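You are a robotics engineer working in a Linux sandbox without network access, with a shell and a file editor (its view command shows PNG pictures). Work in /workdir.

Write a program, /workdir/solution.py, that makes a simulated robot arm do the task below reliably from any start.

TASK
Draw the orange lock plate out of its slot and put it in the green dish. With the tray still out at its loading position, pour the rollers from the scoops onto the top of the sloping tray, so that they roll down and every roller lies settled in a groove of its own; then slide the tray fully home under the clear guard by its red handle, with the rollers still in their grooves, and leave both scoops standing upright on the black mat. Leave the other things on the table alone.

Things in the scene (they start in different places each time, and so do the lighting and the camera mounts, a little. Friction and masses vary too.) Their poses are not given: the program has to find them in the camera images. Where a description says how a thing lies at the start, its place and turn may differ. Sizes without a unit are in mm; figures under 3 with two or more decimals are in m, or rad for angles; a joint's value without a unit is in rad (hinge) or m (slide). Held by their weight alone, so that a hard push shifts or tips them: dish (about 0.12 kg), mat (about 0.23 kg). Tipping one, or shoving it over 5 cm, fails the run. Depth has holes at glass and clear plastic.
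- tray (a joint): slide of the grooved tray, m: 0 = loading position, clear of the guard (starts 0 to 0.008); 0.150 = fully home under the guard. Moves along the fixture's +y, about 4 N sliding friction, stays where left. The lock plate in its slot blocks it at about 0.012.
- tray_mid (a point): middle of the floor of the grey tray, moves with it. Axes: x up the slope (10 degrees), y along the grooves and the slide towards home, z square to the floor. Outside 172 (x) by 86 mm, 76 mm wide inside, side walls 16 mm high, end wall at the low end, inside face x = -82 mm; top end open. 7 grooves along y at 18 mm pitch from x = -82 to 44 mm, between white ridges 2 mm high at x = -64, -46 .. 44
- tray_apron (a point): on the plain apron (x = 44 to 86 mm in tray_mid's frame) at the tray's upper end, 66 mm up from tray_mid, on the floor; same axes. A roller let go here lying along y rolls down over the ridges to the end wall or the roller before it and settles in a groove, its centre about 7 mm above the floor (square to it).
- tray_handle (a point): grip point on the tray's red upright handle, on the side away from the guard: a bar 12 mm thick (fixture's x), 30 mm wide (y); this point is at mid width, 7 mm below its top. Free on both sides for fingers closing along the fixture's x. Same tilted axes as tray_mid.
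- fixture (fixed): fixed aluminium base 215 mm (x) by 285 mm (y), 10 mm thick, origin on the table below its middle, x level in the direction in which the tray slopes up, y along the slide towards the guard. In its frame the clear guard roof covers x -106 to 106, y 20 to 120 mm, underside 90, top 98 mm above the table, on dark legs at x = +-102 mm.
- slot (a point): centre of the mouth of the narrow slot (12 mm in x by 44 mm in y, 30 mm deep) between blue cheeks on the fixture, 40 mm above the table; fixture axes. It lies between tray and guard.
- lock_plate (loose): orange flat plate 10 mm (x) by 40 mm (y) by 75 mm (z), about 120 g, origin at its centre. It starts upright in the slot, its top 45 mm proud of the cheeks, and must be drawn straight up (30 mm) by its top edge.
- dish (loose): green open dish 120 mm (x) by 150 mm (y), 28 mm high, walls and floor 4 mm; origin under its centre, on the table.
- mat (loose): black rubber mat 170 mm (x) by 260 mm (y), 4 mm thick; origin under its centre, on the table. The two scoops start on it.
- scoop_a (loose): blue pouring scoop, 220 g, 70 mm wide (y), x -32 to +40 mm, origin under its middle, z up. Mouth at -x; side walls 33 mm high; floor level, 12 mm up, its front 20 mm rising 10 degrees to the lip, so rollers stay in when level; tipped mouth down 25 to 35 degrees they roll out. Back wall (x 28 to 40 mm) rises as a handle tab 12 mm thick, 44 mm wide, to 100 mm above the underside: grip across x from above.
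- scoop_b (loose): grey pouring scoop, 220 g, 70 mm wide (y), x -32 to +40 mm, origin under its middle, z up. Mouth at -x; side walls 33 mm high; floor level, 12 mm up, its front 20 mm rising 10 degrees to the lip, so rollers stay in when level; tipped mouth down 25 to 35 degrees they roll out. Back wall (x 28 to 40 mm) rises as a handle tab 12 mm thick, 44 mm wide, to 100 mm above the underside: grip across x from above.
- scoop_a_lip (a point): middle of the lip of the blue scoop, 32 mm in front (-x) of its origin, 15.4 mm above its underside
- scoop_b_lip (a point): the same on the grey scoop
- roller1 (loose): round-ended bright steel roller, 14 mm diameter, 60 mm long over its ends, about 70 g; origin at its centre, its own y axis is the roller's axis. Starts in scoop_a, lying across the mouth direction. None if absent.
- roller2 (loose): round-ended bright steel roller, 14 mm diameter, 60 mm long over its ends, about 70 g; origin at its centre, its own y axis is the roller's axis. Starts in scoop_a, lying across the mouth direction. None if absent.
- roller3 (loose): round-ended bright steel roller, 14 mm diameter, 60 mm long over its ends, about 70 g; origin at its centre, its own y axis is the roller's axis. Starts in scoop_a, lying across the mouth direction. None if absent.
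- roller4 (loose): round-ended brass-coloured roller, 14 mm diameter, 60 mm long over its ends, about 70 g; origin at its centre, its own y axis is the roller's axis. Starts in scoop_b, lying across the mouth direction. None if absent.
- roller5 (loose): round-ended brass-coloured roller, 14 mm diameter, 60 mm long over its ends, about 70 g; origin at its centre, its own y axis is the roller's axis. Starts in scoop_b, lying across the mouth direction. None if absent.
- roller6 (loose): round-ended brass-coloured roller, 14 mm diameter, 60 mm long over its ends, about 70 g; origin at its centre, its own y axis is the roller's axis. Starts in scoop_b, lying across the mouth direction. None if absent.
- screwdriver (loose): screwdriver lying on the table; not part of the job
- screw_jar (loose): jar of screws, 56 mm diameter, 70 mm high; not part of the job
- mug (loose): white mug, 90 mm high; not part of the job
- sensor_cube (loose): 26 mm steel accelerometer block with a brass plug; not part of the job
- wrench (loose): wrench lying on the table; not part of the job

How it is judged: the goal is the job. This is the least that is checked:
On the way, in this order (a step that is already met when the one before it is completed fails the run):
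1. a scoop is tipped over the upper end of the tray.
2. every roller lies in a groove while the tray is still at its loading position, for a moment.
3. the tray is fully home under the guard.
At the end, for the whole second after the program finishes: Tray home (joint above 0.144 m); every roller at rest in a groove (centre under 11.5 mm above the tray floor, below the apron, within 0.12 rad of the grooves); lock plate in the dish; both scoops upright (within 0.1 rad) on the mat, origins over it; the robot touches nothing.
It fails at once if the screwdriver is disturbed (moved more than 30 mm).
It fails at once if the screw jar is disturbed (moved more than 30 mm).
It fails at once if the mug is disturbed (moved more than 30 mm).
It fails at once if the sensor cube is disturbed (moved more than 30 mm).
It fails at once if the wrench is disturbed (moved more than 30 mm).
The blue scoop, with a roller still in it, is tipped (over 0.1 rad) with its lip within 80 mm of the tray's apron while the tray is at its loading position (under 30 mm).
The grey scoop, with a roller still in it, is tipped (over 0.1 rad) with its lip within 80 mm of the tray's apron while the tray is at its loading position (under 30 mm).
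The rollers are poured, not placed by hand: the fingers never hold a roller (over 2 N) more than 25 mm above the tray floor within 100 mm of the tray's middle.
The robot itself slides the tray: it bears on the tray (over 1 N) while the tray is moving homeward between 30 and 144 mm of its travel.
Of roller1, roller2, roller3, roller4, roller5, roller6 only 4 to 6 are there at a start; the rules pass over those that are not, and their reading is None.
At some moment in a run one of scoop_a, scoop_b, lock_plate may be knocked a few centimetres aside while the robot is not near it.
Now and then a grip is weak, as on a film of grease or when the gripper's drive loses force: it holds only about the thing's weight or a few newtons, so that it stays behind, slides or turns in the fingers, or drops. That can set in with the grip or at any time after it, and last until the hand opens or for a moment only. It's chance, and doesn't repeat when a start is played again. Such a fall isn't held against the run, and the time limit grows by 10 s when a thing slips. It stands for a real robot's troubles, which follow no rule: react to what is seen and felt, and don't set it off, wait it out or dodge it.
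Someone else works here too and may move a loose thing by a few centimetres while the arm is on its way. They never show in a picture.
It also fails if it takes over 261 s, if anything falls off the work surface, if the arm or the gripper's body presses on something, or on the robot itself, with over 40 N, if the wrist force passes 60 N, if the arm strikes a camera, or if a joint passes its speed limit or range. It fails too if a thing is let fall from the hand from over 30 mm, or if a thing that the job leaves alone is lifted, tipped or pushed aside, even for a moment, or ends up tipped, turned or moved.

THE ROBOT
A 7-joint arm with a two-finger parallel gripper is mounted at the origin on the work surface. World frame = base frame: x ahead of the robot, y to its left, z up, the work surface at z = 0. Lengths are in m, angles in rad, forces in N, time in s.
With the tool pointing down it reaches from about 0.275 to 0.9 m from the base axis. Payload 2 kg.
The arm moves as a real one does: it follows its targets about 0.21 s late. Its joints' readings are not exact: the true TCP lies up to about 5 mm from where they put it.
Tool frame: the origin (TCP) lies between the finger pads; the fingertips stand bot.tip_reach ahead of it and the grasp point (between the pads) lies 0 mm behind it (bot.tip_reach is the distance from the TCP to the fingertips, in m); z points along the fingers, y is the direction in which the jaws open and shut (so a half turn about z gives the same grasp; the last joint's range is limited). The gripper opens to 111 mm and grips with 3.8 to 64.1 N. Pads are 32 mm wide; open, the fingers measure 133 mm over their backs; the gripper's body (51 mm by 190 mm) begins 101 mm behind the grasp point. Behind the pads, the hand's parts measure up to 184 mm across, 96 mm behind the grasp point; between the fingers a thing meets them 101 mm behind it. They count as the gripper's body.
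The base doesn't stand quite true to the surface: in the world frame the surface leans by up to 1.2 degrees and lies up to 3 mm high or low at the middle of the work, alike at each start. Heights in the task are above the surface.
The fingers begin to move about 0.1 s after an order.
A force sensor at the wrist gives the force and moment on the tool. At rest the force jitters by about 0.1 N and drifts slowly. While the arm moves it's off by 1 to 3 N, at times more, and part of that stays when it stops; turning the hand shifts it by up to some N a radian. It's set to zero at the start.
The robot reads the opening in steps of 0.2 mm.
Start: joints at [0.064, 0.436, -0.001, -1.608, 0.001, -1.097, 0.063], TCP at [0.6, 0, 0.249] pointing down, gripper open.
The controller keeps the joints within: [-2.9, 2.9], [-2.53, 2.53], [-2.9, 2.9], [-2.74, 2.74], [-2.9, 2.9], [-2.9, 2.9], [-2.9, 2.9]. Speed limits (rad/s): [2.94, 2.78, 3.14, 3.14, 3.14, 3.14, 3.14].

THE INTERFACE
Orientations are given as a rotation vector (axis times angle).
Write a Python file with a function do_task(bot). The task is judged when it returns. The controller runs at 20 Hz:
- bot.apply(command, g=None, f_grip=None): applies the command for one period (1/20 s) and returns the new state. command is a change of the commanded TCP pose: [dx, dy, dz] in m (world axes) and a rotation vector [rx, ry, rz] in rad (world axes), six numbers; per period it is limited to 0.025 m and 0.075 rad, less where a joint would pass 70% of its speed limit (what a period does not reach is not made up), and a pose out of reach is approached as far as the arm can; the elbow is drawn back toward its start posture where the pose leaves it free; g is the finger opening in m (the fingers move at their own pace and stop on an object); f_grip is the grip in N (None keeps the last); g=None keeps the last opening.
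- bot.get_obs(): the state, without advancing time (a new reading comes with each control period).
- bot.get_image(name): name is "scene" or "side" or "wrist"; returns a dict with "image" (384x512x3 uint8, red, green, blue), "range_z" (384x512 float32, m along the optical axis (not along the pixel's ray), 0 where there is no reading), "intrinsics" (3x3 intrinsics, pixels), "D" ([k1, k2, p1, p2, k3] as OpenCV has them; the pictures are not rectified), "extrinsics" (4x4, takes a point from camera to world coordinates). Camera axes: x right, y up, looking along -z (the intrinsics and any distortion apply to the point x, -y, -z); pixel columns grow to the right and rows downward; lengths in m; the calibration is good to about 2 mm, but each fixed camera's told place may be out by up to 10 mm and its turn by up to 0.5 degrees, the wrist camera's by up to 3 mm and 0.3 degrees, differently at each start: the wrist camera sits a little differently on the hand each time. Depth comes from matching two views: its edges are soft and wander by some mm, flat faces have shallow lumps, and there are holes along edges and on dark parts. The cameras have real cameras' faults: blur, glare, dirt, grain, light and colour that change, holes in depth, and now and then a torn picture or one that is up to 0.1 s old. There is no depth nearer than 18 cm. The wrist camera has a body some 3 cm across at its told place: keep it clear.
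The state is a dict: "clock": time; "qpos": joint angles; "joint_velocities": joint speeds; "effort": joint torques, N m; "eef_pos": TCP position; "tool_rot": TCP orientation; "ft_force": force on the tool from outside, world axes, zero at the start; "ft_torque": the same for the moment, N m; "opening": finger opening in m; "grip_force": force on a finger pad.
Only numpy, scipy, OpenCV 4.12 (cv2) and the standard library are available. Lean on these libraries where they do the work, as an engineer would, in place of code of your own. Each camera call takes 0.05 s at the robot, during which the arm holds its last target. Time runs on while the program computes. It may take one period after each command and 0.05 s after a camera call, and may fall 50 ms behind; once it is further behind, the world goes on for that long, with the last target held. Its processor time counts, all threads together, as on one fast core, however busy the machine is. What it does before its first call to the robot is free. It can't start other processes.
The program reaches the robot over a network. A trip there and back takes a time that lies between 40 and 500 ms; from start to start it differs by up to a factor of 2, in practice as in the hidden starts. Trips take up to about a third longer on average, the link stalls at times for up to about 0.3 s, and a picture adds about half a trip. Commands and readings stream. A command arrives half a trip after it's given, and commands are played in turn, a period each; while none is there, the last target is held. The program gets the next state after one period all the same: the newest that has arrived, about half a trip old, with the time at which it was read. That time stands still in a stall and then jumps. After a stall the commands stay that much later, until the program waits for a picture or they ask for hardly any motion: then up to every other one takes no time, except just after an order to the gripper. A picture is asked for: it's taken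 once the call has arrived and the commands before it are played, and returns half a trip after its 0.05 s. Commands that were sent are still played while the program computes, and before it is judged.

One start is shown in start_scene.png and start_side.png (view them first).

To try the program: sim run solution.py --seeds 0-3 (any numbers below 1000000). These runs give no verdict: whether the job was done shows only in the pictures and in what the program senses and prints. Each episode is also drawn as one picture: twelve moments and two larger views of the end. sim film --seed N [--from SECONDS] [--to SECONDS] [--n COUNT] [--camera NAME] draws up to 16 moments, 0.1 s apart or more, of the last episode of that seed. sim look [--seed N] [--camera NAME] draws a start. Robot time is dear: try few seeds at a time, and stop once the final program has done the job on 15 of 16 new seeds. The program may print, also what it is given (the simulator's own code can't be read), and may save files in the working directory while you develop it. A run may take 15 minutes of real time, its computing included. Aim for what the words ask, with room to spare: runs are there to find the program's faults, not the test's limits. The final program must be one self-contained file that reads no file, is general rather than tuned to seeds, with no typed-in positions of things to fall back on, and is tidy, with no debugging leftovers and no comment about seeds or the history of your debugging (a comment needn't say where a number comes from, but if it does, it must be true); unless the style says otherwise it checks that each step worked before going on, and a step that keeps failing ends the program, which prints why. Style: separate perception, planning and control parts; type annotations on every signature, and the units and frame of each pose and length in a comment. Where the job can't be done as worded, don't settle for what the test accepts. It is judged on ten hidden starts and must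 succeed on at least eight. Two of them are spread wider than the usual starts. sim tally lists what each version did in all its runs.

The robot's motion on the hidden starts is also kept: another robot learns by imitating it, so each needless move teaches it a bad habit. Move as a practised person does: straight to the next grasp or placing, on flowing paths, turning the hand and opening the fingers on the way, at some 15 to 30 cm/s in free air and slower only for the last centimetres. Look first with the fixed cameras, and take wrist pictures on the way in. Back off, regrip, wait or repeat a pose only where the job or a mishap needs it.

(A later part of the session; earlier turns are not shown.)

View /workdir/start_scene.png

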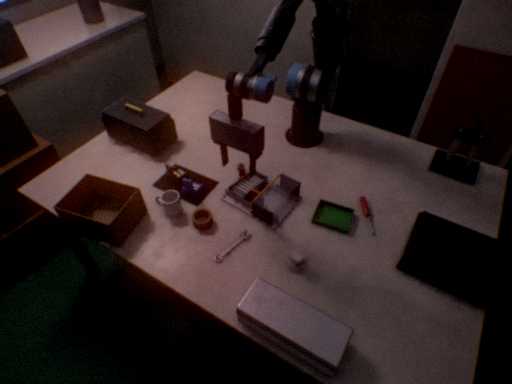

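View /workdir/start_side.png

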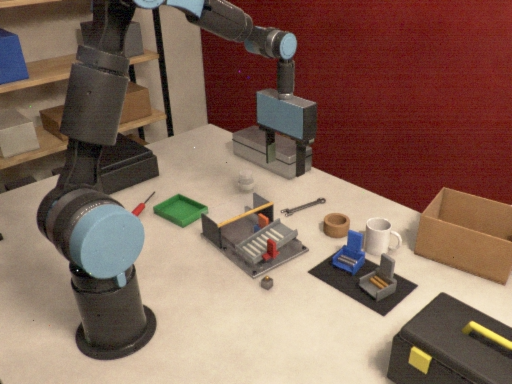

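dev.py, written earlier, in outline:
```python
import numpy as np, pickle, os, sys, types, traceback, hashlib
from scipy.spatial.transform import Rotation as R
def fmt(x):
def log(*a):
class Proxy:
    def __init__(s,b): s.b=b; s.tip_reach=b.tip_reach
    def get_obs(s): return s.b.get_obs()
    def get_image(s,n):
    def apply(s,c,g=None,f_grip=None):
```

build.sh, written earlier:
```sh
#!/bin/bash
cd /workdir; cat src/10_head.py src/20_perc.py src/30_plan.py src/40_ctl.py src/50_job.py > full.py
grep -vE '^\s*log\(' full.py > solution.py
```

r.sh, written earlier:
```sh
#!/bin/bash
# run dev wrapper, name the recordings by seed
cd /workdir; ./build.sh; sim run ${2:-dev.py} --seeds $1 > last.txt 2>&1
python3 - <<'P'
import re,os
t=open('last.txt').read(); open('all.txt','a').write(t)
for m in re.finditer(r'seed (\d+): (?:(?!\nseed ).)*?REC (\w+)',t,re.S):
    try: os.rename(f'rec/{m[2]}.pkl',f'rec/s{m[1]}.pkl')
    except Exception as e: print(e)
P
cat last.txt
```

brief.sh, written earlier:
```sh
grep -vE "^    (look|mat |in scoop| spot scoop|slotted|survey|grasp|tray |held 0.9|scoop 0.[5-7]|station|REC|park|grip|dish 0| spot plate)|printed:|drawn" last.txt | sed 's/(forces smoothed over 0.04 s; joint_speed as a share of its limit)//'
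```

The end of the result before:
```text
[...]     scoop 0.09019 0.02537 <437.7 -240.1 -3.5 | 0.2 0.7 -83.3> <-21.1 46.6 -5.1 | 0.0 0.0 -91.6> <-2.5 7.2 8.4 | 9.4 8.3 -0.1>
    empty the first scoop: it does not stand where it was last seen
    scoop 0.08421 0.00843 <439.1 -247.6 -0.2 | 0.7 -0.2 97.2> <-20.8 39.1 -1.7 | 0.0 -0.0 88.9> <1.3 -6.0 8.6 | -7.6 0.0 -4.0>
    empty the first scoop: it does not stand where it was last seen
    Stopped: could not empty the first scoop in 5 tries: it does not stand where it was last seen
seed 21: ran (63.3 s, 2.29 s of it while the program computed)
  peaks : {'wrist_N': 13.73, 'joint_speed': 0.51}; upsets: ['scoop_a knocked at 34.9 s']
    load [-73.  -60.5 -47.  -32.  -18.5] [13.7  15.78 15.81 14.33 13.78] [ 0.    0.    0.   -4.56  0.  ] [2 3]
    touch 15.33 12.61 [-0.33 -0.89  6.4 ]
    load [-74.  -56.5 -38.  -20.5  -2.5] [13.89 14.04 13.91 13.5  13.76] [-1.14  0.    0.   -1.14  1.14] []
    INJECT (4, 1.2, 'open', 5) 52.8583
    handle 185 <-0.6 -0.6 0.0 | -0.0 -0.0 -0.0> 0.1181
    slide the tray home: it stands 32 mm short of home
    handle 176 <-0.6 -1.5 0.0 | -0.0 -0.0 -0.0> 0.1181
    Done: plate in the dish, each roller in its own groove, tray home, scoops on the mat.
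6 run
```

```bash
cd /workdir; grep drawn last.txt; sim film --seed 16 --from 7.8 --to 12.4 --n 8 --camera side;  sim film --seed 17 --from 6.5 --to 10.2 --n 8 --camera side; sim film --seed 20 --from 27.8 --to 29.3 --n 8 --camera side; python3 - <<'E'
import cv2,glob,os,numpy as np
f=sorted(glob.glob('pics/part_*'),key=os.path.getmtime)[-3:]
cv2.imwrite('pics/a.png',cv2.resize(np.vstack([cv2.imread(x) for x in f]),None,fx=1.4,fy=1.4,interpolation=cv2.INTER_CUBIC))
E
```

View /workdir/pics/a.png

```text
seed 16 drawn, picture: /workdir/pics/film_43_16.png
seed 17 drawn, picture: /workdir/pics/film_43_17.png
seed 18 drawn, picture: /workdir/pics/film_43_18.png
seed 19 drawn, picture: /workdir/pics/film_43_19.png
seed 20 drawn, picture: /workdir/pics/film_43_20.png
seed 21 drawn, picture: /workdir/pics/film_43_21.png
picture: /workdir/pics/part_5_16.png
picture: /workdir/pics/part_6_17.png
picture: /workdir/pics/part_7_20.png
```

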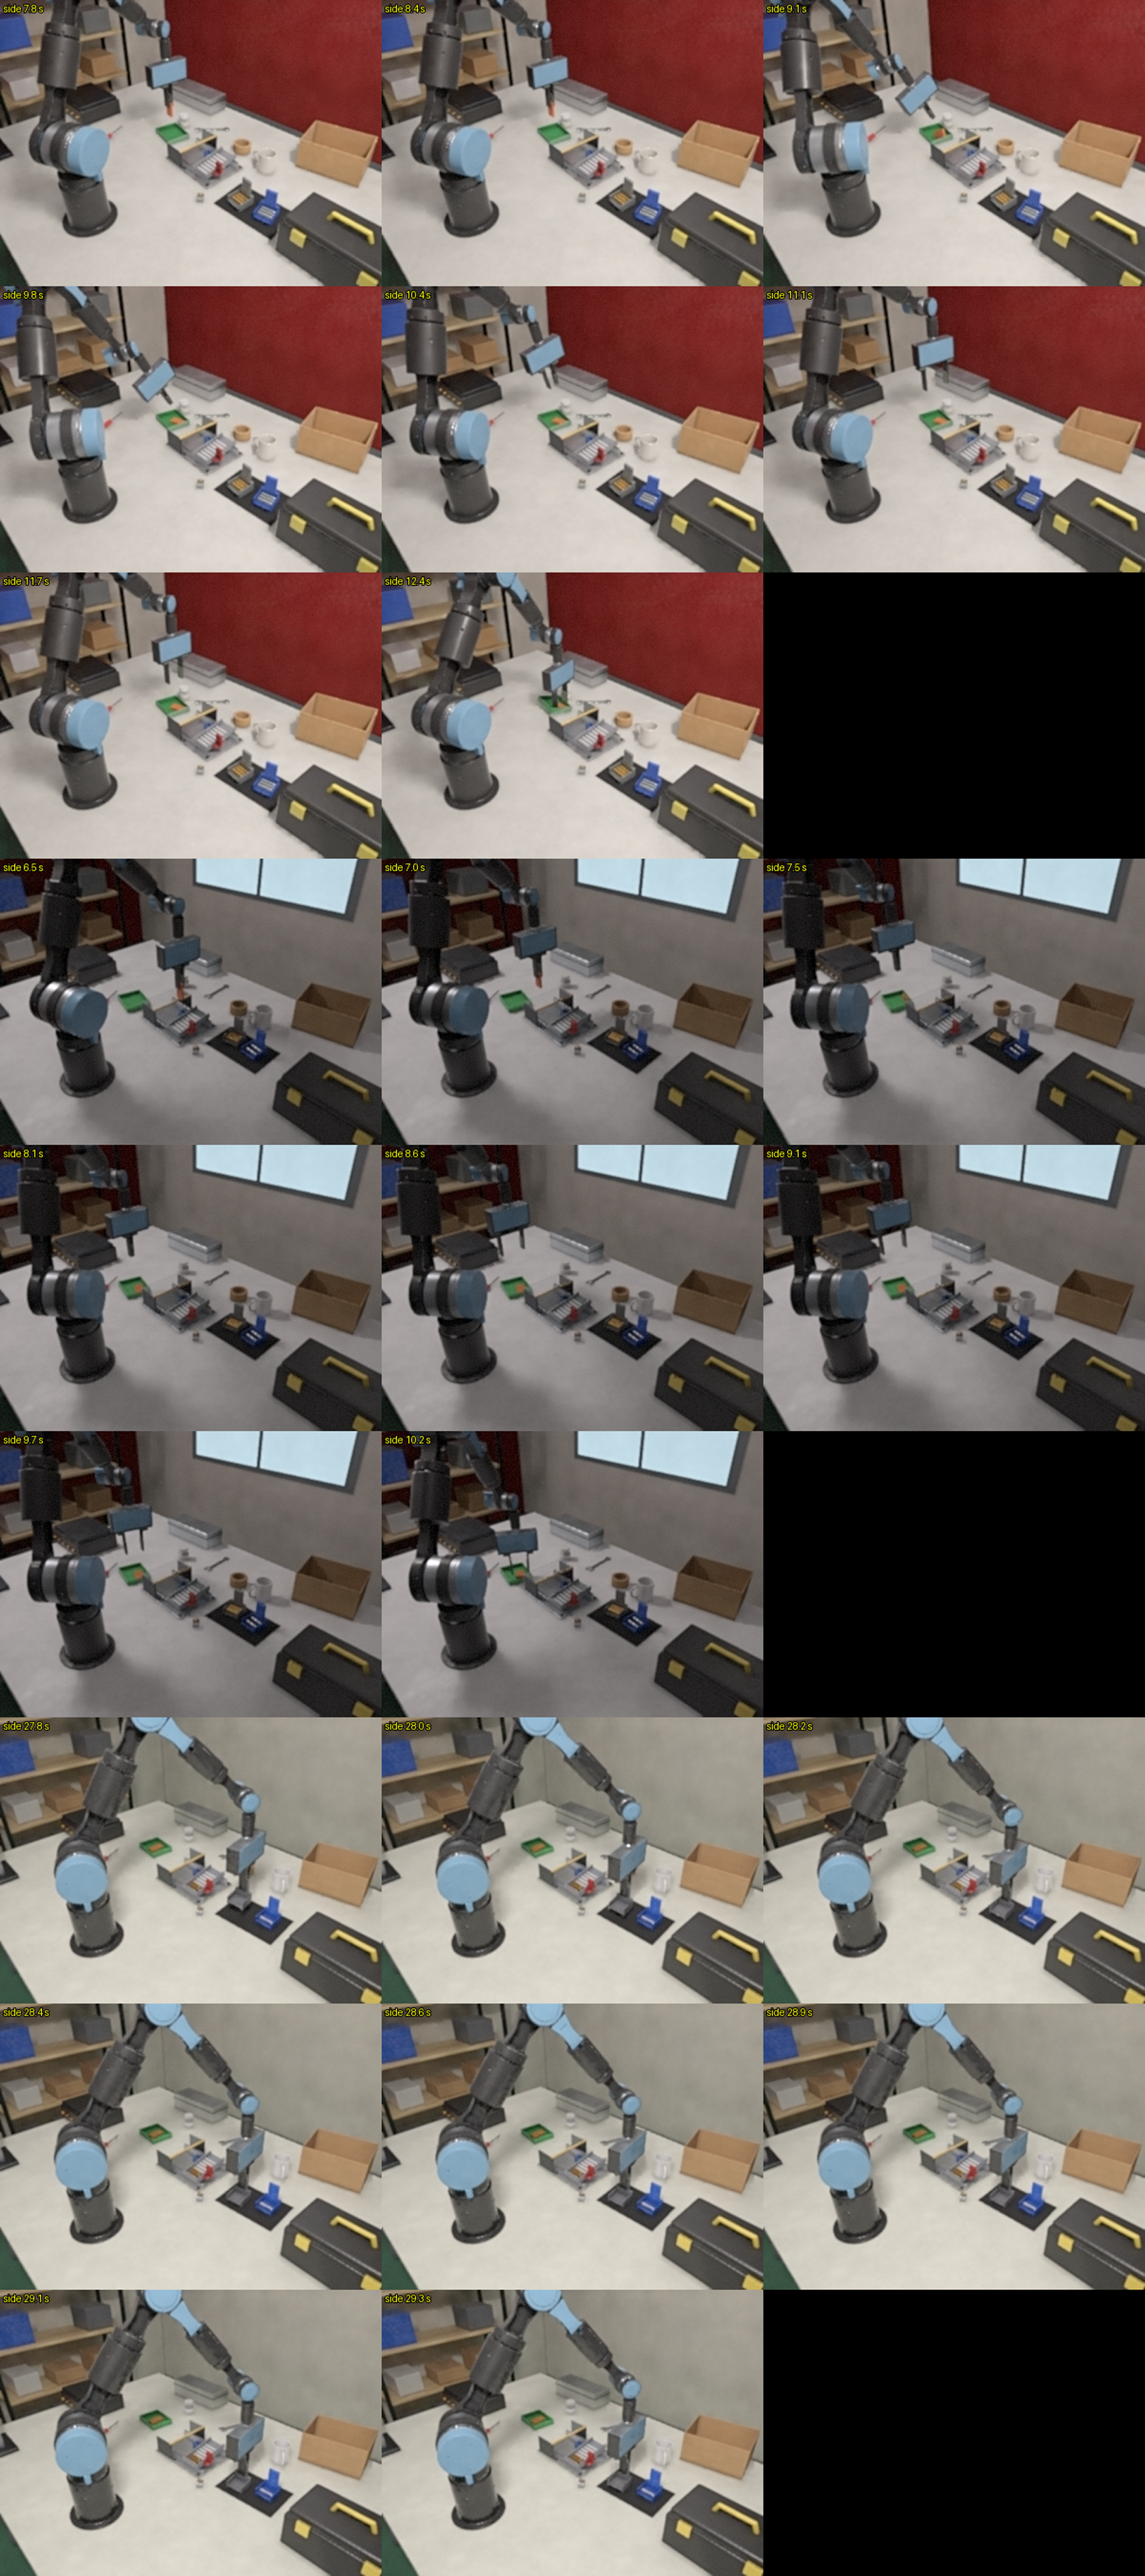

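```bash
cd /workdir; python3 - <<'E'
import pickle,glob,numpy as np
from dev import S
np.set_printoptions(precision=2,suppress=True)
Q=[];
for f in sorted(glob.glob('/workdir/rec/s*.pkl')):
  d=pickle.load(open(f,'rb'));q=np.array([x[3]['qpos'] for x in d['steps']]);Q.append(q)
  F=[l[2][4] for l in d['log'] if l[2][0]=='station'][0];D=[l[2][3] for l in d['log'] if l[2][0]=='dish'][0];C=[l[2][3] for l in d['log'] if l[2][0]=='scoop']
  print(f[-8:],abs(q).max(0),F[:2,3],round(np.degrees(S.yaw_of(F))),D[:2,3],(S.inverse(F)@D)[:2,3],[(c[:2,3].round(2).tolist(),round(np.degrees(S.yaw_of(c)))) for c in C[:2]])
E
i=0; for x in "(2,2.1,'open',5)" "(2,8.0,'open',5)" "(3,1.7,'open',5)" "(2,4.4,'open',5)"; do i=$((i+1)); echo "$x" > inj/$i; done; ./r.sh 22-25 >/dev/null; sh brief.sh | cut -c1-170; grep drawn last.txt
```

```text
c/s1.pkl [1.94 1.12 0.84 2.24 0.45 1.1  2.85] [0.42 0.01] 10 [0.38 0.42] [0.03 0.42] [([0.48, -0.31], 6), ([0.46, -0.42], 1)]
/s10.pkl [1.56 1.14 0.84 2.13 0.29 1.19 2.84] [0.53 0.03] -8 [0.53 0.29] [-0.05  0.26] [([0.56, -0.25], -5), ([0.56, -0.36], -11)]
/s11.pkl [1.88 1.24 0.94 1.89 0.3  1.29 2.89] [0.6  0.14] -11 [0.42 0.44] [-0.23  0.26] [([0.5, -0.16], -1), ([0.48, -0.28], 14)]
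/s12.pkl [1.81 1.2  0.9  1.96 0.2  1.24 2.89] [0.57 0.06] -7 [0.46 0.42] [-0.16  0.34] [([0.47, -0.32], 3), ([0.46, -0.43], -10)]
/s13.pkl [1.6  1.17 0.85 2.04 0.27 1.18 2.88] [0.52 0.17] -5 [0.54 0.41] [-0.    0.24] [([0.46, -0.11], 5), ([0.5, -0.22], -6)]
/s14.pkl [1.75 1.11 0.83 2.17 0.29 1.39 2.8 ] [0.63 0.13] 8 [0.45 0.39] [-0.14  0.28] [([0.53, -0.22], -5), ([0.54, -0.34], 0)]
/s15.pkl [1.56 1.19 0.86 2.14 0.26 1.12 2.88] [0.5  0.13] -11 [0.56 0.4 ] [0.01 0.28] [([0.47, -0.3], -5), ([0.51, -0.42], 5)]
/s16.pkl [0.97 0.73 0.49 2.03 0.22 1.1  2.47] [ 0.53 -0.04] -4 [0.59 0.24] [0.04 0.28] []
seed 22: ran (30.67 s, 1.68 s of it while the program computed)
  peaks : {'wrist_N': 14.22, 'joint_speed': 0.56}
    INJECT (2, 8.0, 'open', 5) 24.55
    empty the first scoop: it slipped out of the fingers
    scoop -0.08687 0.2391 <550.4 -64.4 -9.7 | 0.6 0.1 123.9> <11.5 64.9 -131.3 | -0.4 -0.5 120.2> <7.2 -12.7 -14.9 | 3.7 -2.9 0.7>
    empty the first scoop: it does not stand where it was last seen
    scoop -0.08843 0.308 <549.5 -61.5 -11.0 | 0.6 0.1 113.9> <10.8 67.8 -132.5 | -0.3 -0.6 110.2> <15.1 -11.8 -16.2 | -1.0 -10.0 4.0>
    empty the first scoop: it does not stand where it was last seen
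    scoop -0.09698 0.5152 <539.7 -52.0 -14.5 | 0.5 0.2 86.0> <1.7 78.0 -136.1 | -0.2 -0.6 82.3> <25.6 1.7 -15.1 | 2.6 -21.9 0.7>
    empty the first scoop: it does not stand where it was last seen
    scoop -0.09628 0.374 <550.2 -59.7 -9.9 | 0.6 0.2 106.9> <11.7 69.6 -131.4 | -0.3 -0.6 103.2> <24.1 -7.6 -17.7 | -3.6 -17.1 2.1>
    empty the first scoop: it does not stand where it was last seen
    Stopped: could not empty the first scoop in 5 tries: it does not stand where it was last seen
seed 23: ran (18.48 s, 1.33 s of it while the program computed)
  peaks : {'wrist_N': 11.43, 'joint_speed': 0.34}; upsets: ['dish was moved 27 mm at 5.1 s']
    put the lock plate in the dish: the grip went weak, so it was set down again
    INJECT (2, 2.1, 'open', 5) 12.6083
    put the lock plate in the dish: it slipped out of the fingers
    loose plate 0.03276 (40.72346878051758, 62.1480827331543) [0.02   0.0375 0.005 ] 0.4207 <494.0 360.6 29.1 | 13.2 -5.7 69.6>
    put the lock plate in the dish: it is nowhere to be seen
    loose plate 0.03277 (41.36375427246094, 62.190887451171875) [0.02   0.0375 0.005 ] 0.436 <493.8 361.1 29.0 | 12.6 -5.2 69.8>
    put the lock plate in the dish: it is nowhere to be seen
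    loose plate 0.03279 (41.825374603271484, 62.030784606933594) [0.02   0.0375 0.005 ] 0.4179 <494.1 361.0 28.7 | 13.8 -6.3 70.5>
    put the lock plate in the dish: it is nowhere to be seen
    Stopped: could not put the lock plate in the dish in 5 tries: it is nowhere to be seen
seed 24: ran (59.43 s, 1.68 s of it while the program computed)
  peaks : {'wrist_N': 18.17, 'joint_speed': 0.56}; upsets: ['dish was moved 35 mm at 7.0 s', 'scoop_b knocked at 29.2 s']
    INJECT (2, 4.4, 'open', 5) 20.525
    scoop 0.4767 0.9718 <416.8 -305.2 1.3 | 0.3 0.3 -11.0> <-0.8 -3.3 -1.5 | 0.1 0.4 -7.9> <-0.4 -0.0 0.2 | -0.1 0.5 -0.0>
    load [-74.  -60.  -46.5 -33.  -18.   -2.5] [14.08 15.69 16.16 14.93 13.97 14.1 ] [ 3.42 -2.28  1.14 -1.14 -2.28 -1.14] [2 3]
    touch 16 13.55 [2.02 2.07 4.38]
    load [-73.5 -56.  -38.5 -20.5  -2.   16. ] [14.09 14.1  14.02 13.97 13.79 13.98] [ 4.56  1.14 -2.28  2.28  0.   -3.42] []
    Done: plate in the dish, each roller in its own groove, tray home, scoops on the mat.
seed 25: ran (51.63 s, 2.01 s of it while the program computed)
  peaks : {'wrist_N': 12.39, 'joint_speed': 0.59}
    INJECT (3, 1.7, 'open', 5) 31.575
    load [-74. -60. -47.] [13.39 15.12 15.76] [-1.14  0.    3.42] [2]
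    touch 14.17 11.72 [0.53 0.83 4.63]
    load [-74.5 -56.5 -38. ] [13.02 13.32 13.84] [1.14 2.28 1.14] []
    settle the rollers: only 3 of 4 rollers show in the tray
    load [-74.  -57.5 -38. ] [13.61 13.49 13.88] [-1.14  2.28  0.  ] []
    settle the rollers: only 3 of 4 rollers show in the tray
    load [-75.  -57.5 -38.5] [13.11 13.53 13.89] [ 0.    2.28 -1.14] []
    settle the rollers: only 3 of 4 rollers show in the tray
    load [-74.5 -57.  -38.5] [13.29 13.61 14.08] [ 0.    3.42 -1.14] []
    settle the rollers: only 3 of 4 rollers show in the tray
    load [-74.5 -57.  -38.5] [13.47 12.98 13.91] [-1.14  2.28 -1.14] []
    settle the rollers: only 3 of 4 rollers show in the tray
    Stopped: could not settle the rollers in 5 tries: only 3 of 4 rollers show in the tray
4 run
seed 22 drawn, picture: /workdir/pics/film_47_22.png
seed 23 drawn, picture: /workdir/pics/film_47_23.png
seed 24 drawn, picture: /workdir/pics/film_47_24.png
seed 25 drawn, picture: /workdir/pics/film_47_25.png
Traceback (most recent call last):
  File "<stdin>", line 7, in <module>
IndexError: list index out of range
```

```bash
cd /workdir && wc -l src/*.py && cat src/10_head.py src/20_perc.py
```

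```bash
cd /workdir && cat src/30_plan.py src/40_ctl.py
```

```bash
cd /workdir && cat src/50_job.py; cat r.sh brief.sh build.sh dev.py
```

```text
  162 src/10_head.py
  549 src/20_perc.py
  195 src/30_plan.py
  154 src/40_ctl.py
  309 src/50_job.py
 1369 total
"""Load the rollers into the grooved tray and slide it home under its guard.

The file has five parts: geometry, perception, planning, control, and the job that ties
them together.

Units are metres, radians, seconds and newtons unless a comment says otherwise. A pose is a
4x4 matrix that takes points from a thing's own frame (as the task describes it) to the
world frame; a name of the form ``a_in_b`` is the pose of a in the frame of b.
"""
from __future__ import annotations

from dataclasses import dataclass
from typing import Any, Callable, Optional, Sequence

import cv2
import numpy as np
from numpy.lib.stride_tricks import sliding_window_view
from scipy.signal import find_peaks
from scipy.spatial.transform import Rotation

Array = np.ndarray
Pose = np.ndarray
Span = tuple[float, float]

cv2.setNumThreads(1)


class StepFailed(Exception):
    """A step of the job keeps failing; the message says why."""


class Setback(Exception):
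    """One try at a step went wrong; the message says how."""


# ======================================================================================
# Geometry
# ======================================================================================

def shift(x: float = 0.0, y: float = 0.0, z: float = 0.0) -> Pose:
    """A translation (m)."""
    pose = np.eye(4)
    pose[:3, 3] = x, y, z
    return pose


def turn(x: float = 0.0, y: float = 0.0, z: float = 0.0) -> Pose:
    """A rotation, given as a rotation vector (rad)."""
    pose = np.eye(4)
    pose[:3, :3] = Rotation.from_rotvec([x, y, z]).as_matrix()
    return pose


def inverse(pose: Pose) -> Pose:
    return np.linalg.inv(pose)


def carry(pose: Pose, points: Array) -> Array:
    """Points (..., 3) in m, taken from the pose's own frame to its parent frame."""
    return points @ pose[:3, :3].T + pose[:3, 3]


def yaw_of(pose: Pose) -> float:
    """Heading (rad) of the pose's x axis about its parent's z."""
    return float(np.arctan2(pose[1, 0], pose[0, 0]))


def lean_of(pose: Pose) -> float:
    """Angle (rad) between the pose's z axis and its parent's."""
    return float(np.arccos(np.clip(pose[2, 2], -1.0, 1.0)))


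def rotation_between(start: Pose, end: Pose) -> Array:
    """Rotation vector (rad, parent axes) that turns `start` into `end`."""
    return Rotation.from_matrix(end[:3, :3] @ start[:3, :3].T).as_rotvec()


def at_height(pose: Pose, z: float) -> Pose:
    """The same pose moved vertically to world height z (m)."""
    return shift(z=z - pose[2, 3]) @ pose


@dataclass(frozen=True)
class Box:
    pose: Pose          # centre of the box in its thing's frame
    half: Array         # half sizes, m
    vague: bool = False  # room whose content varies; it is left out of fits

    def corners(self) -> Array:
        """The eight corners (m, in the thing's frame)."""
        signs = np.array(np.meshgrid(*[(-1, 1)] * 3)).reshape(3, -1).T
        return carry(self.pose, signs * self.half)


Shape = list[Box]


def box(x: Span, y: Span, z: Span, vague: bool = False) -> Box:
    """A box from its extents in mm."""
    spans = np.array([x, y, z], float) / 1000.0
    return Box(shift(*spans.mean(axis=1)), np.abs(spans[:, 1] - spans[:, 0]) / 2, vague)


def placed(pose: Pose, shape: Shape) -> Shape:
    """The shape as seen from the parent frame of `pose`."""
    return [Box(pose @ part.pose, part.half, part.vague) for part in shape]


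# Sizes are the task's; those it does not give were measured in wrist depth pictures.
SLOPE = np.radians(10.0)
TRAY_TRAVEL = 0.150
TRAY_IN_FIXTURE = shift(0.0, -0.086, 0.045)   # level frame at tray_mid, slide at 0
FLOOR_IN_TRAY = turn(y=-SLOPE)                # tray_mid's tilted axes in that level frame
HANDLE_TOP_IN_TRAY = shift(-0.0295, -0.058, 0.047)
PLATE_IN_FIXTURE = shift(0.040, -0.010, 0.0475)
MAT_HALF = np.array([0.085, 0.130])
MAT_THICKNESS = 0.004
DISH_HALF = np.array([0.060, 0.075])
DISH_FLOOR = 0.004
PLATE_HALF = np.array([0.005, 0.020, 0.0375])
RIDGES = -0.064 + 0.018 * np.arange(7)        # x in tray_mid's frame
SEATS = np.r_[-0.075, RIDGES[:-1] + 0.007]    # x at which a roller rests in each groove
TAB_THICKNESS = 0.012                         # of the scoops' tabs and the tray's handle

FIXTURE = [
    box((-107.5, 107.5), (-150, 135), (0, 10)),                                # base
    box((-80, -68), (-145, 130), (10, 23)), box((68, 80), (-145, 130), (10, 44)),  # rails
    box((24, 56), (-34, 16), (10, 40)),                                        # cheeks
    box((-106, -98), (20, 120), (10, 90)), box((98, 106), (20, 120), (10, 90)),  # legs
    box((-106, 106), (19, 27), (90, 98)),                                      # roof edge
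]
HANDLE = [box((-35.5, -23.5), (-73, -43), (0, 47)), box((-55, -5), (-62, -43), (-8, 0))]
TRAY = HANDLE + placed(FLOOR_IN_TRAY, [
    box((-86, 86), (-43, 43), (-6, 0.5)),                                      # floor
    box((-86, 86), (-43, -38), (0, 16)), box((-86, 86), (38, 43), (0, 16)),    # side walls
    box((-86, -82), (-43, 43), (0, 21)),                                       # end wall
])
LOADED_TRAY = TRAY + placed(FLOOR_IN_TRAY, [box((-80, 40), (-33, 33), (0, 12), vague=True)])
PLATE = [Box(np.eye(4), PLATE_HALF)]
STATION = (FIXTURE + placed(TRAY_IN_FIXTURE @ shift(y=0.004), TRAY)
           + placed(PLATE_IN_FIXTURE, PLATE))
DISH = [
    box((-60, 60), (-75, 75), (0, 4)),
    box((-60, -56), (-75, 75), (0, 28)), box((56, 60), (-75, 75), (0, 28)),
    box((-60, 60), (-75, -71), (0, 28)), box((-60, 60), (71, 75), (0, 28)),
]
SCOOP = [
    box((-32, 40), (-35, 35), (0, 14)),                                        # floor
    box((-32, 40), (-35, -31), (0, 33)), box((-32, 40), (31, 35), (0, 33)),    # side walls
    box((28, 40), (-35, 35), (0, 40)), box((28, 40), (-22, 22), (0, 100)),     # back, tab
    box((-26, 27), (-27, 27), (0, 22), vague=True),                            # rollers
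]


def hand_shape(opening: float) -> Shape:
    """Fingers and body in the tool frame, for a jaw opening in m."""
    gap = 500.0 * opening
    return [box((-16, 16), (gap, gap + 11), (-101, 11)),
            box((-16, 16), (-gap - 11, -gap), (-101, 11)),
            box((-21, 21), (-gap - 37, gap + 37), (-110, -96)),
            box((-26, 26), (-95, 95), (-160, -108))]


# ======================================================================================
# Perception
# ======================================================================================

TALLEST = 0.118     # m; what is higher above the table is the robot or in its hand
WORK_CENTRE = np.array([0.55, 0.0])     # m, world: middle of the area that is searched
WORK_HALF = np.array([0.35, 0.65])      # m, its half sizes


class View:
    """One picture as a grid of rays, points and colours, with the table found in it."""

    def __init__(self, shot: dict[str, Any], step: int, noise: float,
                 slope: Optional[Array] = None, hand: Optional[Shape] = None) -> None:
        """`step` bins pixels; `noise` (m) is the camera's depth error on flat faces;
        `slope` is the table's expected (dz/dx, dz/dy); `hand` (camera frame) is masked."""
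        self.camera: Pose = np.asarray(shot["extrinsics"], float)
        self.noise = noise
        raw = shot["range_z"]
        size = (raw.shape[1] // step, raw.shape[0] // step)
        filled = cv2.resize((raw > 0).astype(np.float32), size, interpolation=cv2.INTER_AREA)
        self.depth = cv2.resize(raw, size, interpolation=cv2.INTER_AREA) / np.maximum(filled, 0.1)
        self.colour = cv2.resize(shot["image"], size, interpolation=cv2.INTER_AREA).astype(np.float32)
        self.lens = np.array(shot["intrinsics"], float)
        self.lens[:2, 2] -= (step - 1) / 2
        self.lens[:2] /= step
        pixels = np.dstack(np.meshgrid(*map(np.arange, size))).astype(np.float32)
        flat = cv2.undistortPoints(pixels.reshape(-1, 1, 2), self.lens, np.asarray(shot["D"], float))
        # Camera frame, scaled so that ray * depth is the point.
        self.rays = np.dstack([flat.reshape(pixels.shape) * [1, -1],
                               -np.ones_like(self.depth)]).astype(np.float32)
        self.clear = np.ones(self.depth.shape, bool)
        self.valid = filled > 0.4
        if hand is not None:
            self.mask_out(self.camera, hand)
        self.points = carry(self.camera, self.rays * self.depth[..., None])     # m, world
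        self.table = self._find_table(slope)    # dz/dx, dz/dy, and z (m) at WORK_CENTRE
        self.height = self.points[..., 2] - self.table_z(self.points[..., :2])  # m above table

    def mask_out(self, pose: Pose, shape: Shape) -> None:
        """Disregard the pixels that the shape covers."""
        covered = np.isfinite(self.render(placed(pose, shape))[0]).astype(np.uint8)
        self.clear &= cv2.dilate(covered, np.ones((9, 9), np.uint8)) == 0
        self.valid &= self.clear

    def _find_table(self, slope: Optional[Array]) -> Array:
        """Fit the lowest large level surface."""
        points = self.points[::2, ::2][self.valid[::2, ::2]]
        offsets = points[:, :2] - WORK_CENTRE
        near = (np.abs(offsets) < WORK_HALF).all(axis=1) & (np.abs(points[:, 2]) < 0.04)
        if near.sum() < 100:
            raise Setback("the table is not visible")
        terms, z = np.c_[offsets[near], np.ones(near.sum())], points[near, 2]
        expected = np.zeros(2) if slope is None else slope
        plane = np.r_[expected, np.percentile(z - terms[:, :2] @ expected, 8) + self.noise]
        stiffness = np.diag([1.0, 1.0, 0.0]) * (0.0 if slope is None else 2.0)
        widths = (6, 4, 3, 2, 2, 2) if slope is None else (2.5, 2.5, 2, 2, 2)
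        for width in widths:
            on = np.abs(terms @ plane - z) < width * self.noise
            plane = np.linalg.solve(terms[on].T @ terms[on] + stiffness + 1e-9 * np.eye(3),
                                    terms[on].T @ z[on] + stiffness @ np.r_[expected, 0.0])
        return plane

    def table_z(self, xy: Array) -> Array:
        """World z (m) of the table at world xy (m)."""
        return (xy - WORK_CENTRE) @ self.table[:2] + self.table[2]

    def on_table(self, xy: Array, yaw: float, height: float = 0.0) -> Pose:
        """Pose of a thing standing square to the table at world xy, `height` m above it."""
        return (shift(xy[0], xy[1], float(self.table_z(xy)) + height)
                @ turn(self.table[1], -self.table[0]) @ turn(z=yaw))

    def level_depth(self, height: float) -> Array:
        """Depth (m) at which each ray meets the plane `height` m above the table."""
        normal = np.r_[-self.table[:2], 1.0]
        above = self.camera[2, 3] - self.table_z(self.camera[:2, 3]) - height
        descent = -self.rays @ (self.camera[:3, :3].T @ normal)
        return (above / np.maximum(descent, 1e-3)).astype(np.float32)

    def window(self, corners: Array, margin: int) -> tuple[slice, slice]:
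        """Rows and columns that hold the given points (m, world)."""
        local = carry(inverse(self.camera), corners) * [1, -1, -1]
        pixels = (local[:, :2] / np.maximum(local[:, 2:], 0.005)) * np.diag(self.lens)[:2] + self.lens[:2, 2]
        size = self.depth.shape[::-1]
        low = np.clip(pixels.min(axis=0) - margin, 0, size).astype(int)
        high = np.clip(pixels.max(axis=0) + margin + 1, 0, size).astype(int)
        return slice(low[1], high[1]), slice(low[0], high[0])

    def render(self, shape: Shape) -> tuple[Array, Array]:
        """Depth picture (m, inf where empty) of a shape given in the world frame, and where
        its vague parts show."""
        depth = np.full(self.depth.shape, np.inf, np.float32)
        vague = np.zeros(self.depth.shape, bool)
        for part in shape:
            area = self.window(part.corners(), 3)
            camera = inverse(part.pose) @ self.camera
            hit = cast_rays(camera[:3, 3], self.rays[area] @ camera[:3, :3].T.astype(np.float32), part.half)
            nearer = hit < depth[area]
            depth[area][nearer] = hit[nearer]
            vague[area][nearer] = part.vague
        return depth, vague

    def balanced_colour(self) -> Array:
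        """Colours relative to the table's, which takes out the light's tint and strength."""
        table = self.valid & (np.abs(self.height) < 2 * self.noise)
        return self.colour / np.maximum(np.percentile(self.colour[table][::7], 70, axis=0), 1.0)


def cast_rays(origins: Array, directions: Array, half: Array) -> Array:
    """Where (in multiples of its direction; inf if nowhere) each ray enters a box with
    half sizes `half` (m); the rays are in the box's frame."""
    enter, leave = np.float32(0.0), np.float32(np.inf)
    for axis in range(3):
        rate = 1.0 / (directions[..., axis] + np.float32(1e-9))
        middle = -np.float32(origins[..., axis]) * rate
        reach = np.float32(half[axis]) * np.abs(rate)
        enter, leave = np.maximum(enter, middle - reach), np.minimum(leave, middle + reach)
    return np.where(enter < leave, enter, np.float32(np.inf))


@dataclass(frozen=True)
class Template:
    """What a thing looks like from above: a value at each of some places on it."""
    places: Array       # (n, 2) m, in the thing's frame
    values: Array       # (n,) height above its origin in m, or a brightness
    weights: Array      # (n,), summing to 1


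def height_template(shape: Shape, pitch: float, margin: float) -> Template:
    """Heights of a shape and `margin` m of ground round it, sampled every `pitch` m."""
    corners = np.vstack([part.corners() for part in shape])
    axes = [np.arange(corners[:, i].min() - margin + 0.002, corners[:, i].max() + margin, pitch)
            for i in range(2)]
    places = np.dstack(np.meshgrid(*axes)).reshape(-1, 2)
    heights = np.zeros(len(places))
    for part in shape:
        local = inverse(part.pose)
        drop = cast_rays(carry(local, np.c_[places, np.ones(len(places))]), -local[:3, 2],
                         part.half + [0.002, 0.002, 0.0])
        heights = np.maximum(heights, 1.0 - drop)
    weights = 0.01 + np.minimum(heights, 0.06)
    return Template(places, heights.astype(np.float32), (weights / weights.sum()).astype(np.float32))


def match_template(template: Template, xy: Array, values: Array, tolerance: float, cell: float,
                   centre: Array, reach: Array, yaws: Array, unseen: float = 0.0) -> tuple[Array, float, float]:
    """Try the template on the values seen at world `xy` (m): at every `cell` m within `reach`
    m of `centre`, at each of `yaws` (rad). Agreement scores up to 1, disagreement -0.5, and a
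    place that is not seen `unseen`. Returns the best xy, yaw and mean score."""
    steps = np.ceil(reach / cell).astype(int)
    border = int(np.linalg.norm(template.places, axis=1).max() / cell) + 2
    size = 2 * (steps + border) + 1
    cells = np.rint((xy - centre) / cell).astype(int) + steps + border
< truncated lines 323-424 >
...ON, 0.018, 0.020)
SCOOP_TEMPLATE = height_template(SCOOP, 0.007, 0.012)
DISH_TEMPLATE = height_template(DISH, 0.0083, 0.008)
MAT_PATCH = patch_template(MAT_HALF, 0.018)
DISH_PATCH = patch_template(DISH_HALF, 0.017)


def is_dark(view: View) -> Array:
    return view.balanced_colour().mean(axis=-1) < 0.45


def is_green(view: View) -> Array:
    red, green, blue = np.moveaxis(view.balanced_colour(), -1, 0)
    return green > 1.07 * np.maximum(red, blue) + 0.03


def is_orange(view: View) -> Array:
    red, green, blue = np.moveaxis(view.balanced_colour(), -1, 0)
    hue = (green - blue) / np.maximum(red - blue, 1e-3)     # 0 is red, 1 is yellow
    return (red > 0.45) & (blue < 0.72 * red) & (hue > 0.15) & (hue < 0.48)


@dataclass
class Scene:
    """Where things were last seen (world poses)."""
    fixture: Pose
    tray: Pose          # level frame at tray_mid
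    dish: Pose
    mat: Pose
    scoops: list[Pose]

    def station(self) -> Shape:
        return placed(self.fixture, FIXTURE) + placed(self.tray, LOADED_TRAY)

    def slide(self) -> float:
        """How far (m) the tray is along its travel."""
        return float((inverse(self.fixture @ TRAY_IN_FIXTURE) @ self.tray)[1, 3])


def survey(view: View) -> Scene:
    """The layout, to a centimetre or two, from a fixed camera."""
    fixture, fixture_score = match_heights(view, STATION_TEMPLATE, 0.010, WORK_CENTRE,
                                           np.array([0.27, 0.35]), fan(0.0, 66, 6))
    dish, dish_score = match_patch(view, DISH_PATCH, is_green(view), 0.028, 0.012,
                                   WORK_CENTRE, WORK_HALF, fan(0.0, 30, 15))
    mat, mat_score = match_patch(view, MAT_PATCH, is_dark(view), MAT_THICKNESS, 0.015,
                                 WORK_CENTRE, WORK_HALF, fan(0.0, 45, 15))
    log('survey',fixture_score,dish_score,mat_score)
    for name, score in (("fixture", fixture_score), ("dish", dish_score), ("mat", mat_score)):
        if score < 0.2:
            raise Setback(f"the {name} is not seen")
    fixture, _ = fit_shape(view, STATION, fixture)
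    mat = locate_mat(view, mat)
    scoops: list[Pose] = []
    for _ in range(2):
        scoop = spot_scoop(view, mat, np.array([0.09, 0.13]), 40, scoops)
        if scoop is None:
            raise Setback("the two scoops are not seen on the mat")
        scoops.append(scoop)
    return Scene(fixture, fixture @ TRAY_IN_FIXTURE, dish, mat, scoops)


def spot_scoop(view: View, near: Pose, reach: Array, spread: float, skip: Sequence[Pose]) -> Optional[Pose]:
    """A standing scoop in a fixed camera's view: within `reach` m and `spread` degrees of
    `near`, and not one of those in `skip`."""
    rough, score = match_heights(view, SCOOP_TEMPLATE, 0.006, near[:2, 3], reach,
                                 fan(yaw_of(near), spread, 10), MAT_THICKNESS, skip)
    log(' spot scoop',score,inverse(near)@rough)
    return fit_shape(view, SCOOP, rough, (0, 1, 5))[0] if score > 0.25 else None


def orange_blobs(view: View) -> list[Array]:
    """Points (m, world) of each orange thing on the table that is about as big as the lock plate."""
    marked = is_orange(view) & view.valid & (view.height > -0.015) & (view.height < TALLEST)
    count, labels, stats, _ = cv2.connectedComponentsWithStats(
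        cv2.morphologyEx(marked.astype(np.uint8), cv2.MORPH_OPEN, np.ones((2, 2), np.uint8)))
    blobs = []
    for label in sorted(range(1, count), key=lambda i: -stats[i, cv2.CC_STAT_AREA])[:8]:
        member = (labels == label) & marked
        area = np.square(view.depth[member] / view.lens[0, 0]).sum()    # m^2, facing the camera
        points = view.points[member]
        if 2.5e-4 < area < 5e-3 and (np.abs(np.median(points[:, :2], axis=0) - WORK_CENTRE) < WORK_HALF).all():
            blobs.append(points)
    return blobs


def spot_plate(view: View, near: Pose) -> Optional[Array]:
    """The middle (m, world) of the plate-like orange thing nearest to a pose."""
    middles = [np.median(points, axis=0) for points in orange_blobs(view)]
    log(' spot plate',*[carry(inverse(near),m) for m in middles])
    return min(middles, key=lambda middle: np.linalg.norm(middle[:2] - near[:2, 3]), default=None)


def shows_plate_in_dish(view: View, dish: Pose) -> bool:
    """Whether enough orange shows within the green outline of the dish, which is near `dish`."""
    points = carry(view.camera, view.rays * view.level_depth(0.014)[..., None])
    green = is_green(view) & (np.linalg.norm(points[..., :2] - dish[:2, 3], axis=-1) < 0.15)
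    outline = cv2.morphologyEx(green.astype(np.uint8), cv2.MORPH_OPEN, np.ones((2, 2), np.uint8))
    count, labels, stats, _ = cv2.connectedComponentsWithStats(outline)
    if count < 2:
        return False
    areas = stats[1:, cv2.CC_STAT_AREA]
    outline = np.isin(labels, 1 + np.flatnonzero(areas > 0.15 * areas.max())).astype(np.uint8)
    cv2.fillConvexPoly(outline, cv2.convexHull(cv2.findNonZero(outline)), 1)
    colour = view.balanced_colour()
    warm = colour[..., 0] > 1.12 * colour[..., 1:].max(axis=-1) + 0.03
    inside = (cv2.erode(outline, np.ones((3, 3), np.uint8)) > 0) & warm
    area = np.square(view.level_depth(0.014)[inside] / view.lens[0, 0]).sum()     # m^2, facing the camera
    log('in dish',area*1e6)
    return bool(area > 3e-4)


@dataclass(frozen=True)
class Plate:
    """The lock plate, whichever way it lies."""
    pose: Pose      # its centre, with z up and x across the narrower of its two level sizes
    half: Array     # m, half sizes along those axes


def locate_loose_plate(view: View, near: Array, heading: float) -> Optional[Plate]:
    """The plate lying within 10 cm of a point (m, world) in a wrist view. Of its two equal
    headings the one nearer `heading` (rad) is given."""
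    for points in orange_blobs(view):
        if np.linalg.norm(np.median(points[:, :2], axis=0) - near[:2]) > 0.1:
            continue
        heights = points[:, 2] - view.table_z(points[:, :2])
        top = float(np.percentile(heights, 75))
        face = points[np.abs(heights - top) < (0.004 if top > 0.035 else 0.015), :2]
        centre, sizes, degrees = cv2.minAreaRect((1000 * face).astype(np.float32))
        yaw = np.radians(degrees) + (np.pi / 2 if sizes[0] > sizes[1] else 0.0)
        yaw = heading + (yaw - heading + np.pi / 2) % np.pi - np.pi / 2
        half = min((PLATE_HALF[order] for order in ([0, 1, 2], [0, 2, 1], [1, 2, 0])),
                   key=lambda half: np.abs(2000 * half[:2] - sorted(sizes)).sum())
        rough = view.on_table(np.array(centre) / 1000, yaw, max(top - half[2], half[2]))
        pose, agreement = fit_shape(view, [Box(np.eye(4), half)], rough,
                                    FLOATING if half[2] < half[0] else STANDING)
        log('loose plate',top,sizes,half,agreement,pose)
        if agreement > 0.5:
            return Plate(pose, half)
    return None


def locate_station(view: View, scene: Scene) -> None:
    """Update fixture and tray from a wrist view that shows both, the tray at its loading position."""
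    rough, score = match_heights(view, STATION_TEMPLATE, 0.004, scene.fixture[:2, 3], square(0.035),
                                 fan(yaw_of(scene.fixture), 8, 2))
    fixture, _ = fit_shape(view, STATION, rough)
    tray, agreement = fit_shape(view, TRAY, fixture @ TRAY_IN_FIXTURE @ shift(y=0.004),
                                around=placed(fixture, FIXTURE))
    fixture, _ = fit_shape(view, FIXTURE + placed(PLATE_IN_FIXTURE, PLATE), fixture, around=placed(tray, TRAY))
    twist = yaw_of(inverse(fixture) @ tray)
    log('station',score,agreement,twist,fixture,inverse(fixture)@tray)
    if score < 0.2 or agreement < 0.8 or abs(twist) > 0.03:
        raise Setback("the wrist camera does not make out the fixture")
    scene.fixture, scene.tray = fixture @ turn(z=twist / 2), tray @ turn(z=-twist / 2)


def locate_slotted_plate(view: View, fixture: Pose) -> Optional[Plate]:
    """The plate, if a wrist view shows it standing in its slot."""
    points = carry(inverse(fixture @ PLATE_IN_FIXTURE), view.points[view.valid])
    top = (np.abs(points - [0.0, 0.0, PLATE_HALF[2]]) < [0.007, 0.022, 0.006]).all(axis=1)
    log('slotted',top.sum())
    return Plate(fixture @ PLATE_IN_FIXTURE, PLATE_HALF) if top.sum() > 25 else None


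def locate_tray(view: View, scene: Scene) -> None:
    """Update the tray's place, not its heading, from a wrist view."""
    tray, agreement = fit_shape(view, LOADED_TRAY, scene.tray, (0, 1, 2), placed(scene.fixture, FIXTURE))
    log('tray',agreement,inverse(scene.tray)@tray)
    if agreement < 0.7:
        raise Setback("the wrist camera does not make out the tray")
    scene.tray = tray


def locate_handle(view: View, scene: Scene) -> None:
    """Update the tray from its handle in a wrist view, wherever it is along its travel."""
    start = scene.fixture @ TRAY_IN_FIXTURE
    points = carry(inverse(start @ HANDLE_TOP_IN_TRAY), view.points[view.valid])
    top = points[(np.abs(points[:, 0]) < 0.008) & (np.abs(points[:, 2]) < 0.004)
                 & (points[:, 1] > -0.03) & (points[:, 1] < TRAY_TRAVEL + 0.008)]
    if len(top) < 25:
        raise Setback("the wrist camera does not make out the tray's handle")
    guess = start @ shift(y=float(np.percentile(top[:, 1], 3)) + 0.014)
    scene.tray, _ = fit_shape(view, LOADED_TRAY, guess, (0, 1), placed(scene.fixture, FIXTURE))
    log('handle',len(top),inverse(guess)@scene.tray,scene.slide())


def locate_dish(view: View, near: Pose) -> Pose:
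    """The dish, within some centimetres of `near`, in a wrist view."""
    rough, score = match_heights(view, DISH_TEMPLATE, 0.004, near[:2, 3], square(0.07), fan(yaw_of(near), 44, 4))
    dish, agreement = fit_shape(view, DISH, rough, (0, 1, 5))
    log('dish',score,agreement,dish,inverse(near)@dish)
    if score < 0.25 or agreement < 0.6:
        raise Setback("the wrist camera does not make out the dish")
    return dish


def locate_mat(view: View, near: Pose) -> Pose:
    """The mat, within some centimetres of `near`. Along edges out of view it stays where it was."""
    mat, score = match_patch(view, MAT_PATCH, is_dark(view), MAT_THICKNESS, 0.005, near[:2, 3],
                             square(0.05), fan(yaw_of(near), 12, 3), unseen=0.9)
    log('mat',score,inverse(near)@mat)
    return mat if score > 0.75 else near


def locate_scoop(view: View, near: Pose, others: Sequence[Pose]) -> Optional[Pose]:
    """A scoop standing within some centimetres of `near` in a wrist view, perhaps turned, or
    leaning over the mat's edge. `others` are scoops that are not meant."""
    for spread in (42, 175):
        rough, score = match_heights(view, SCOOP_TEMPLATE, 0.004, near[:2, 3], square(0.06),
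                                     fan(yaw_of(near), spread, 7), MAT_THICKNESS / 2, others)
        if score > 0.5:
            break
    level, _ = fit_shape(view, SCOOP, rough, ground=MAT_THICKNESS)
    leaning, agreement = fit_shape(view, SCOOP, level, FLOATING, ground=MAT_THICKNESS)
    log('scoop',score,agreement,level,inverse(near)@level,inverse(level)@leaning)
    if score < 0.35 or agreement < 0.75:
        return None
    return leaning if lean_of(inverse(level) @ leaning) > 0.035 else level


def locate_held_scoop(view: View, expected: Pose, around: Shape) -> Optional[Pose]:
    """The scoop in the fingers, where it may have slid down or turned about the jaws' axis."""
    best, agreement = fit_shape(view, SCOOP, expected, FLOATING, around)
    if agreement < 0.93:
        guesses = [expected @ shift(y=aside, z=0.06 - slid) @ turn(x=angle) @ shift(z=-0.06)
                   for slid, aside, angle in ((0.012, 0, 0), (0.025, 0, 0), (0.04, 0, 0), (0, 0.008, 0), (0, -0.008, 0),
                                              (0, 0, 0.17), (0, 0, -0.17), (0, 0, 0.35), (0, 0, -0.35))]
        for guess in [best] + guesses:
            scoop, agreed = fit_shape(view, SCOOP, guess, FLOATING, around)
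            if agreed > agreement:
                best, agreement = fit_shape(view, SCOOP, scoop, FLOATING, around)
            if agreement > 0.95:
                break
    log('held',agreement,inverse(expected)@best)
    return best if agreement > 0.8 else None


def count_in_scoop(view: View, scoop: Pose) -> int:
    """How many rollers lie in the scoop, from how much of its floor they cover in a wrist view."""
    points = carry(inverse(scoop), view.points[view.valid])
    floor = points[(np.abs(points - [-0.003, 0.0, 0.02]) < [0.027, 0.02, 0.015]).all(axis=1)]
    covered = 0.054 * float(np.mean(floor[:, 2] > 0.0205)) if len(floor) else 0.0     # m
    log('in scoop',len(floor),covered/0.013)
    return round(covered / 0.013)


def obstacles(view: View) -> Array:
    """World xy (m) of things that stand on the table or the mat."""
    standing = (view.valid & (view.height > 0.014) & (view.height < TALLEST)).astype(np.uint8)
    return view.points[::3, ::3][cv2.erode(standing, np.ones((3, 3), np.uint8))[::3, ::3] > 0][:, :2]


@dataclass(frozen=True)
class Load:
    """The rollers in the tray, from the low end up, in tray_mid's frame."""
    places: Array       # m, x of each
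    tops: Array         # m, height of each one's top above the floor
    skews: Array        # rad, each one's turn from the grooves

    def grooves(self) -> Array:
        """The groove whose seat each roller is nearest to."""
        return np.abs(self.places[:, None] - SEATS).argmin(axis=1)

    def astray(self) -> Array:
        """How far (m) each roller is from that seat."""
        return np.abs(self.places - SEATS[self.grooves()])

    def unsettled(self) -> Array:
        """Indices of the rollers that do not lie squarely in the seat of a groove of their own."""
        shared = np.r_[False, np.diff(self.grooves()) == 0]
        return np.flatnonzero(shared | (self.astray() > 0.0035) | (self.tops > 0.0175) | (np.abs(self.skews) > 0.16))


def read_tray(view: View, tray: Pose) -> Load:
    """Find the rollers as humps in the tray's height profile in a wrist view."""
    points = carry(inverse(tray @ FLOOR_IN_TRAY), view.points[view.valid])
    points = points[(np.abs(points - [0.001, 0.0, 0.014]) < [0.082, 0.021, 0.02]).all(axis=1)]
    along = np.arange(-0.081, 0.083, 0.0005)

    def humps(part: Array) -> tuple[Array, Array]:
        weights = np.exp(-0.5 * np.square((part[:, 0] - along[:, None]) / 0.0012))
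        profile = weights @ part[:, 2] / (weights.sum(axis=1) + 1e-6)
        peaks, _ = find_peaks(profile, height=0.0105, distance=20, prominence=0.0004)
        return along[peaks], profile[peaks]

    places, tops = humps(points)
    ends = []
    for side in (-1, 1):
        found = np.r_[humps(points[side * points[:, 1] > 0.004])[0], np.inf]
        ends.append(found[np.abs(found - places[:, None]).argmin(axis=1)])
    load = Load(places, tops, np.nan_to_num((ends[1] - ends[0]) / 0.025, posinf=0.0, neginf=0.0))
    log('load',load.places*1000,load.tops*1000,load.skews*57,load.unsettled())
    return load
```

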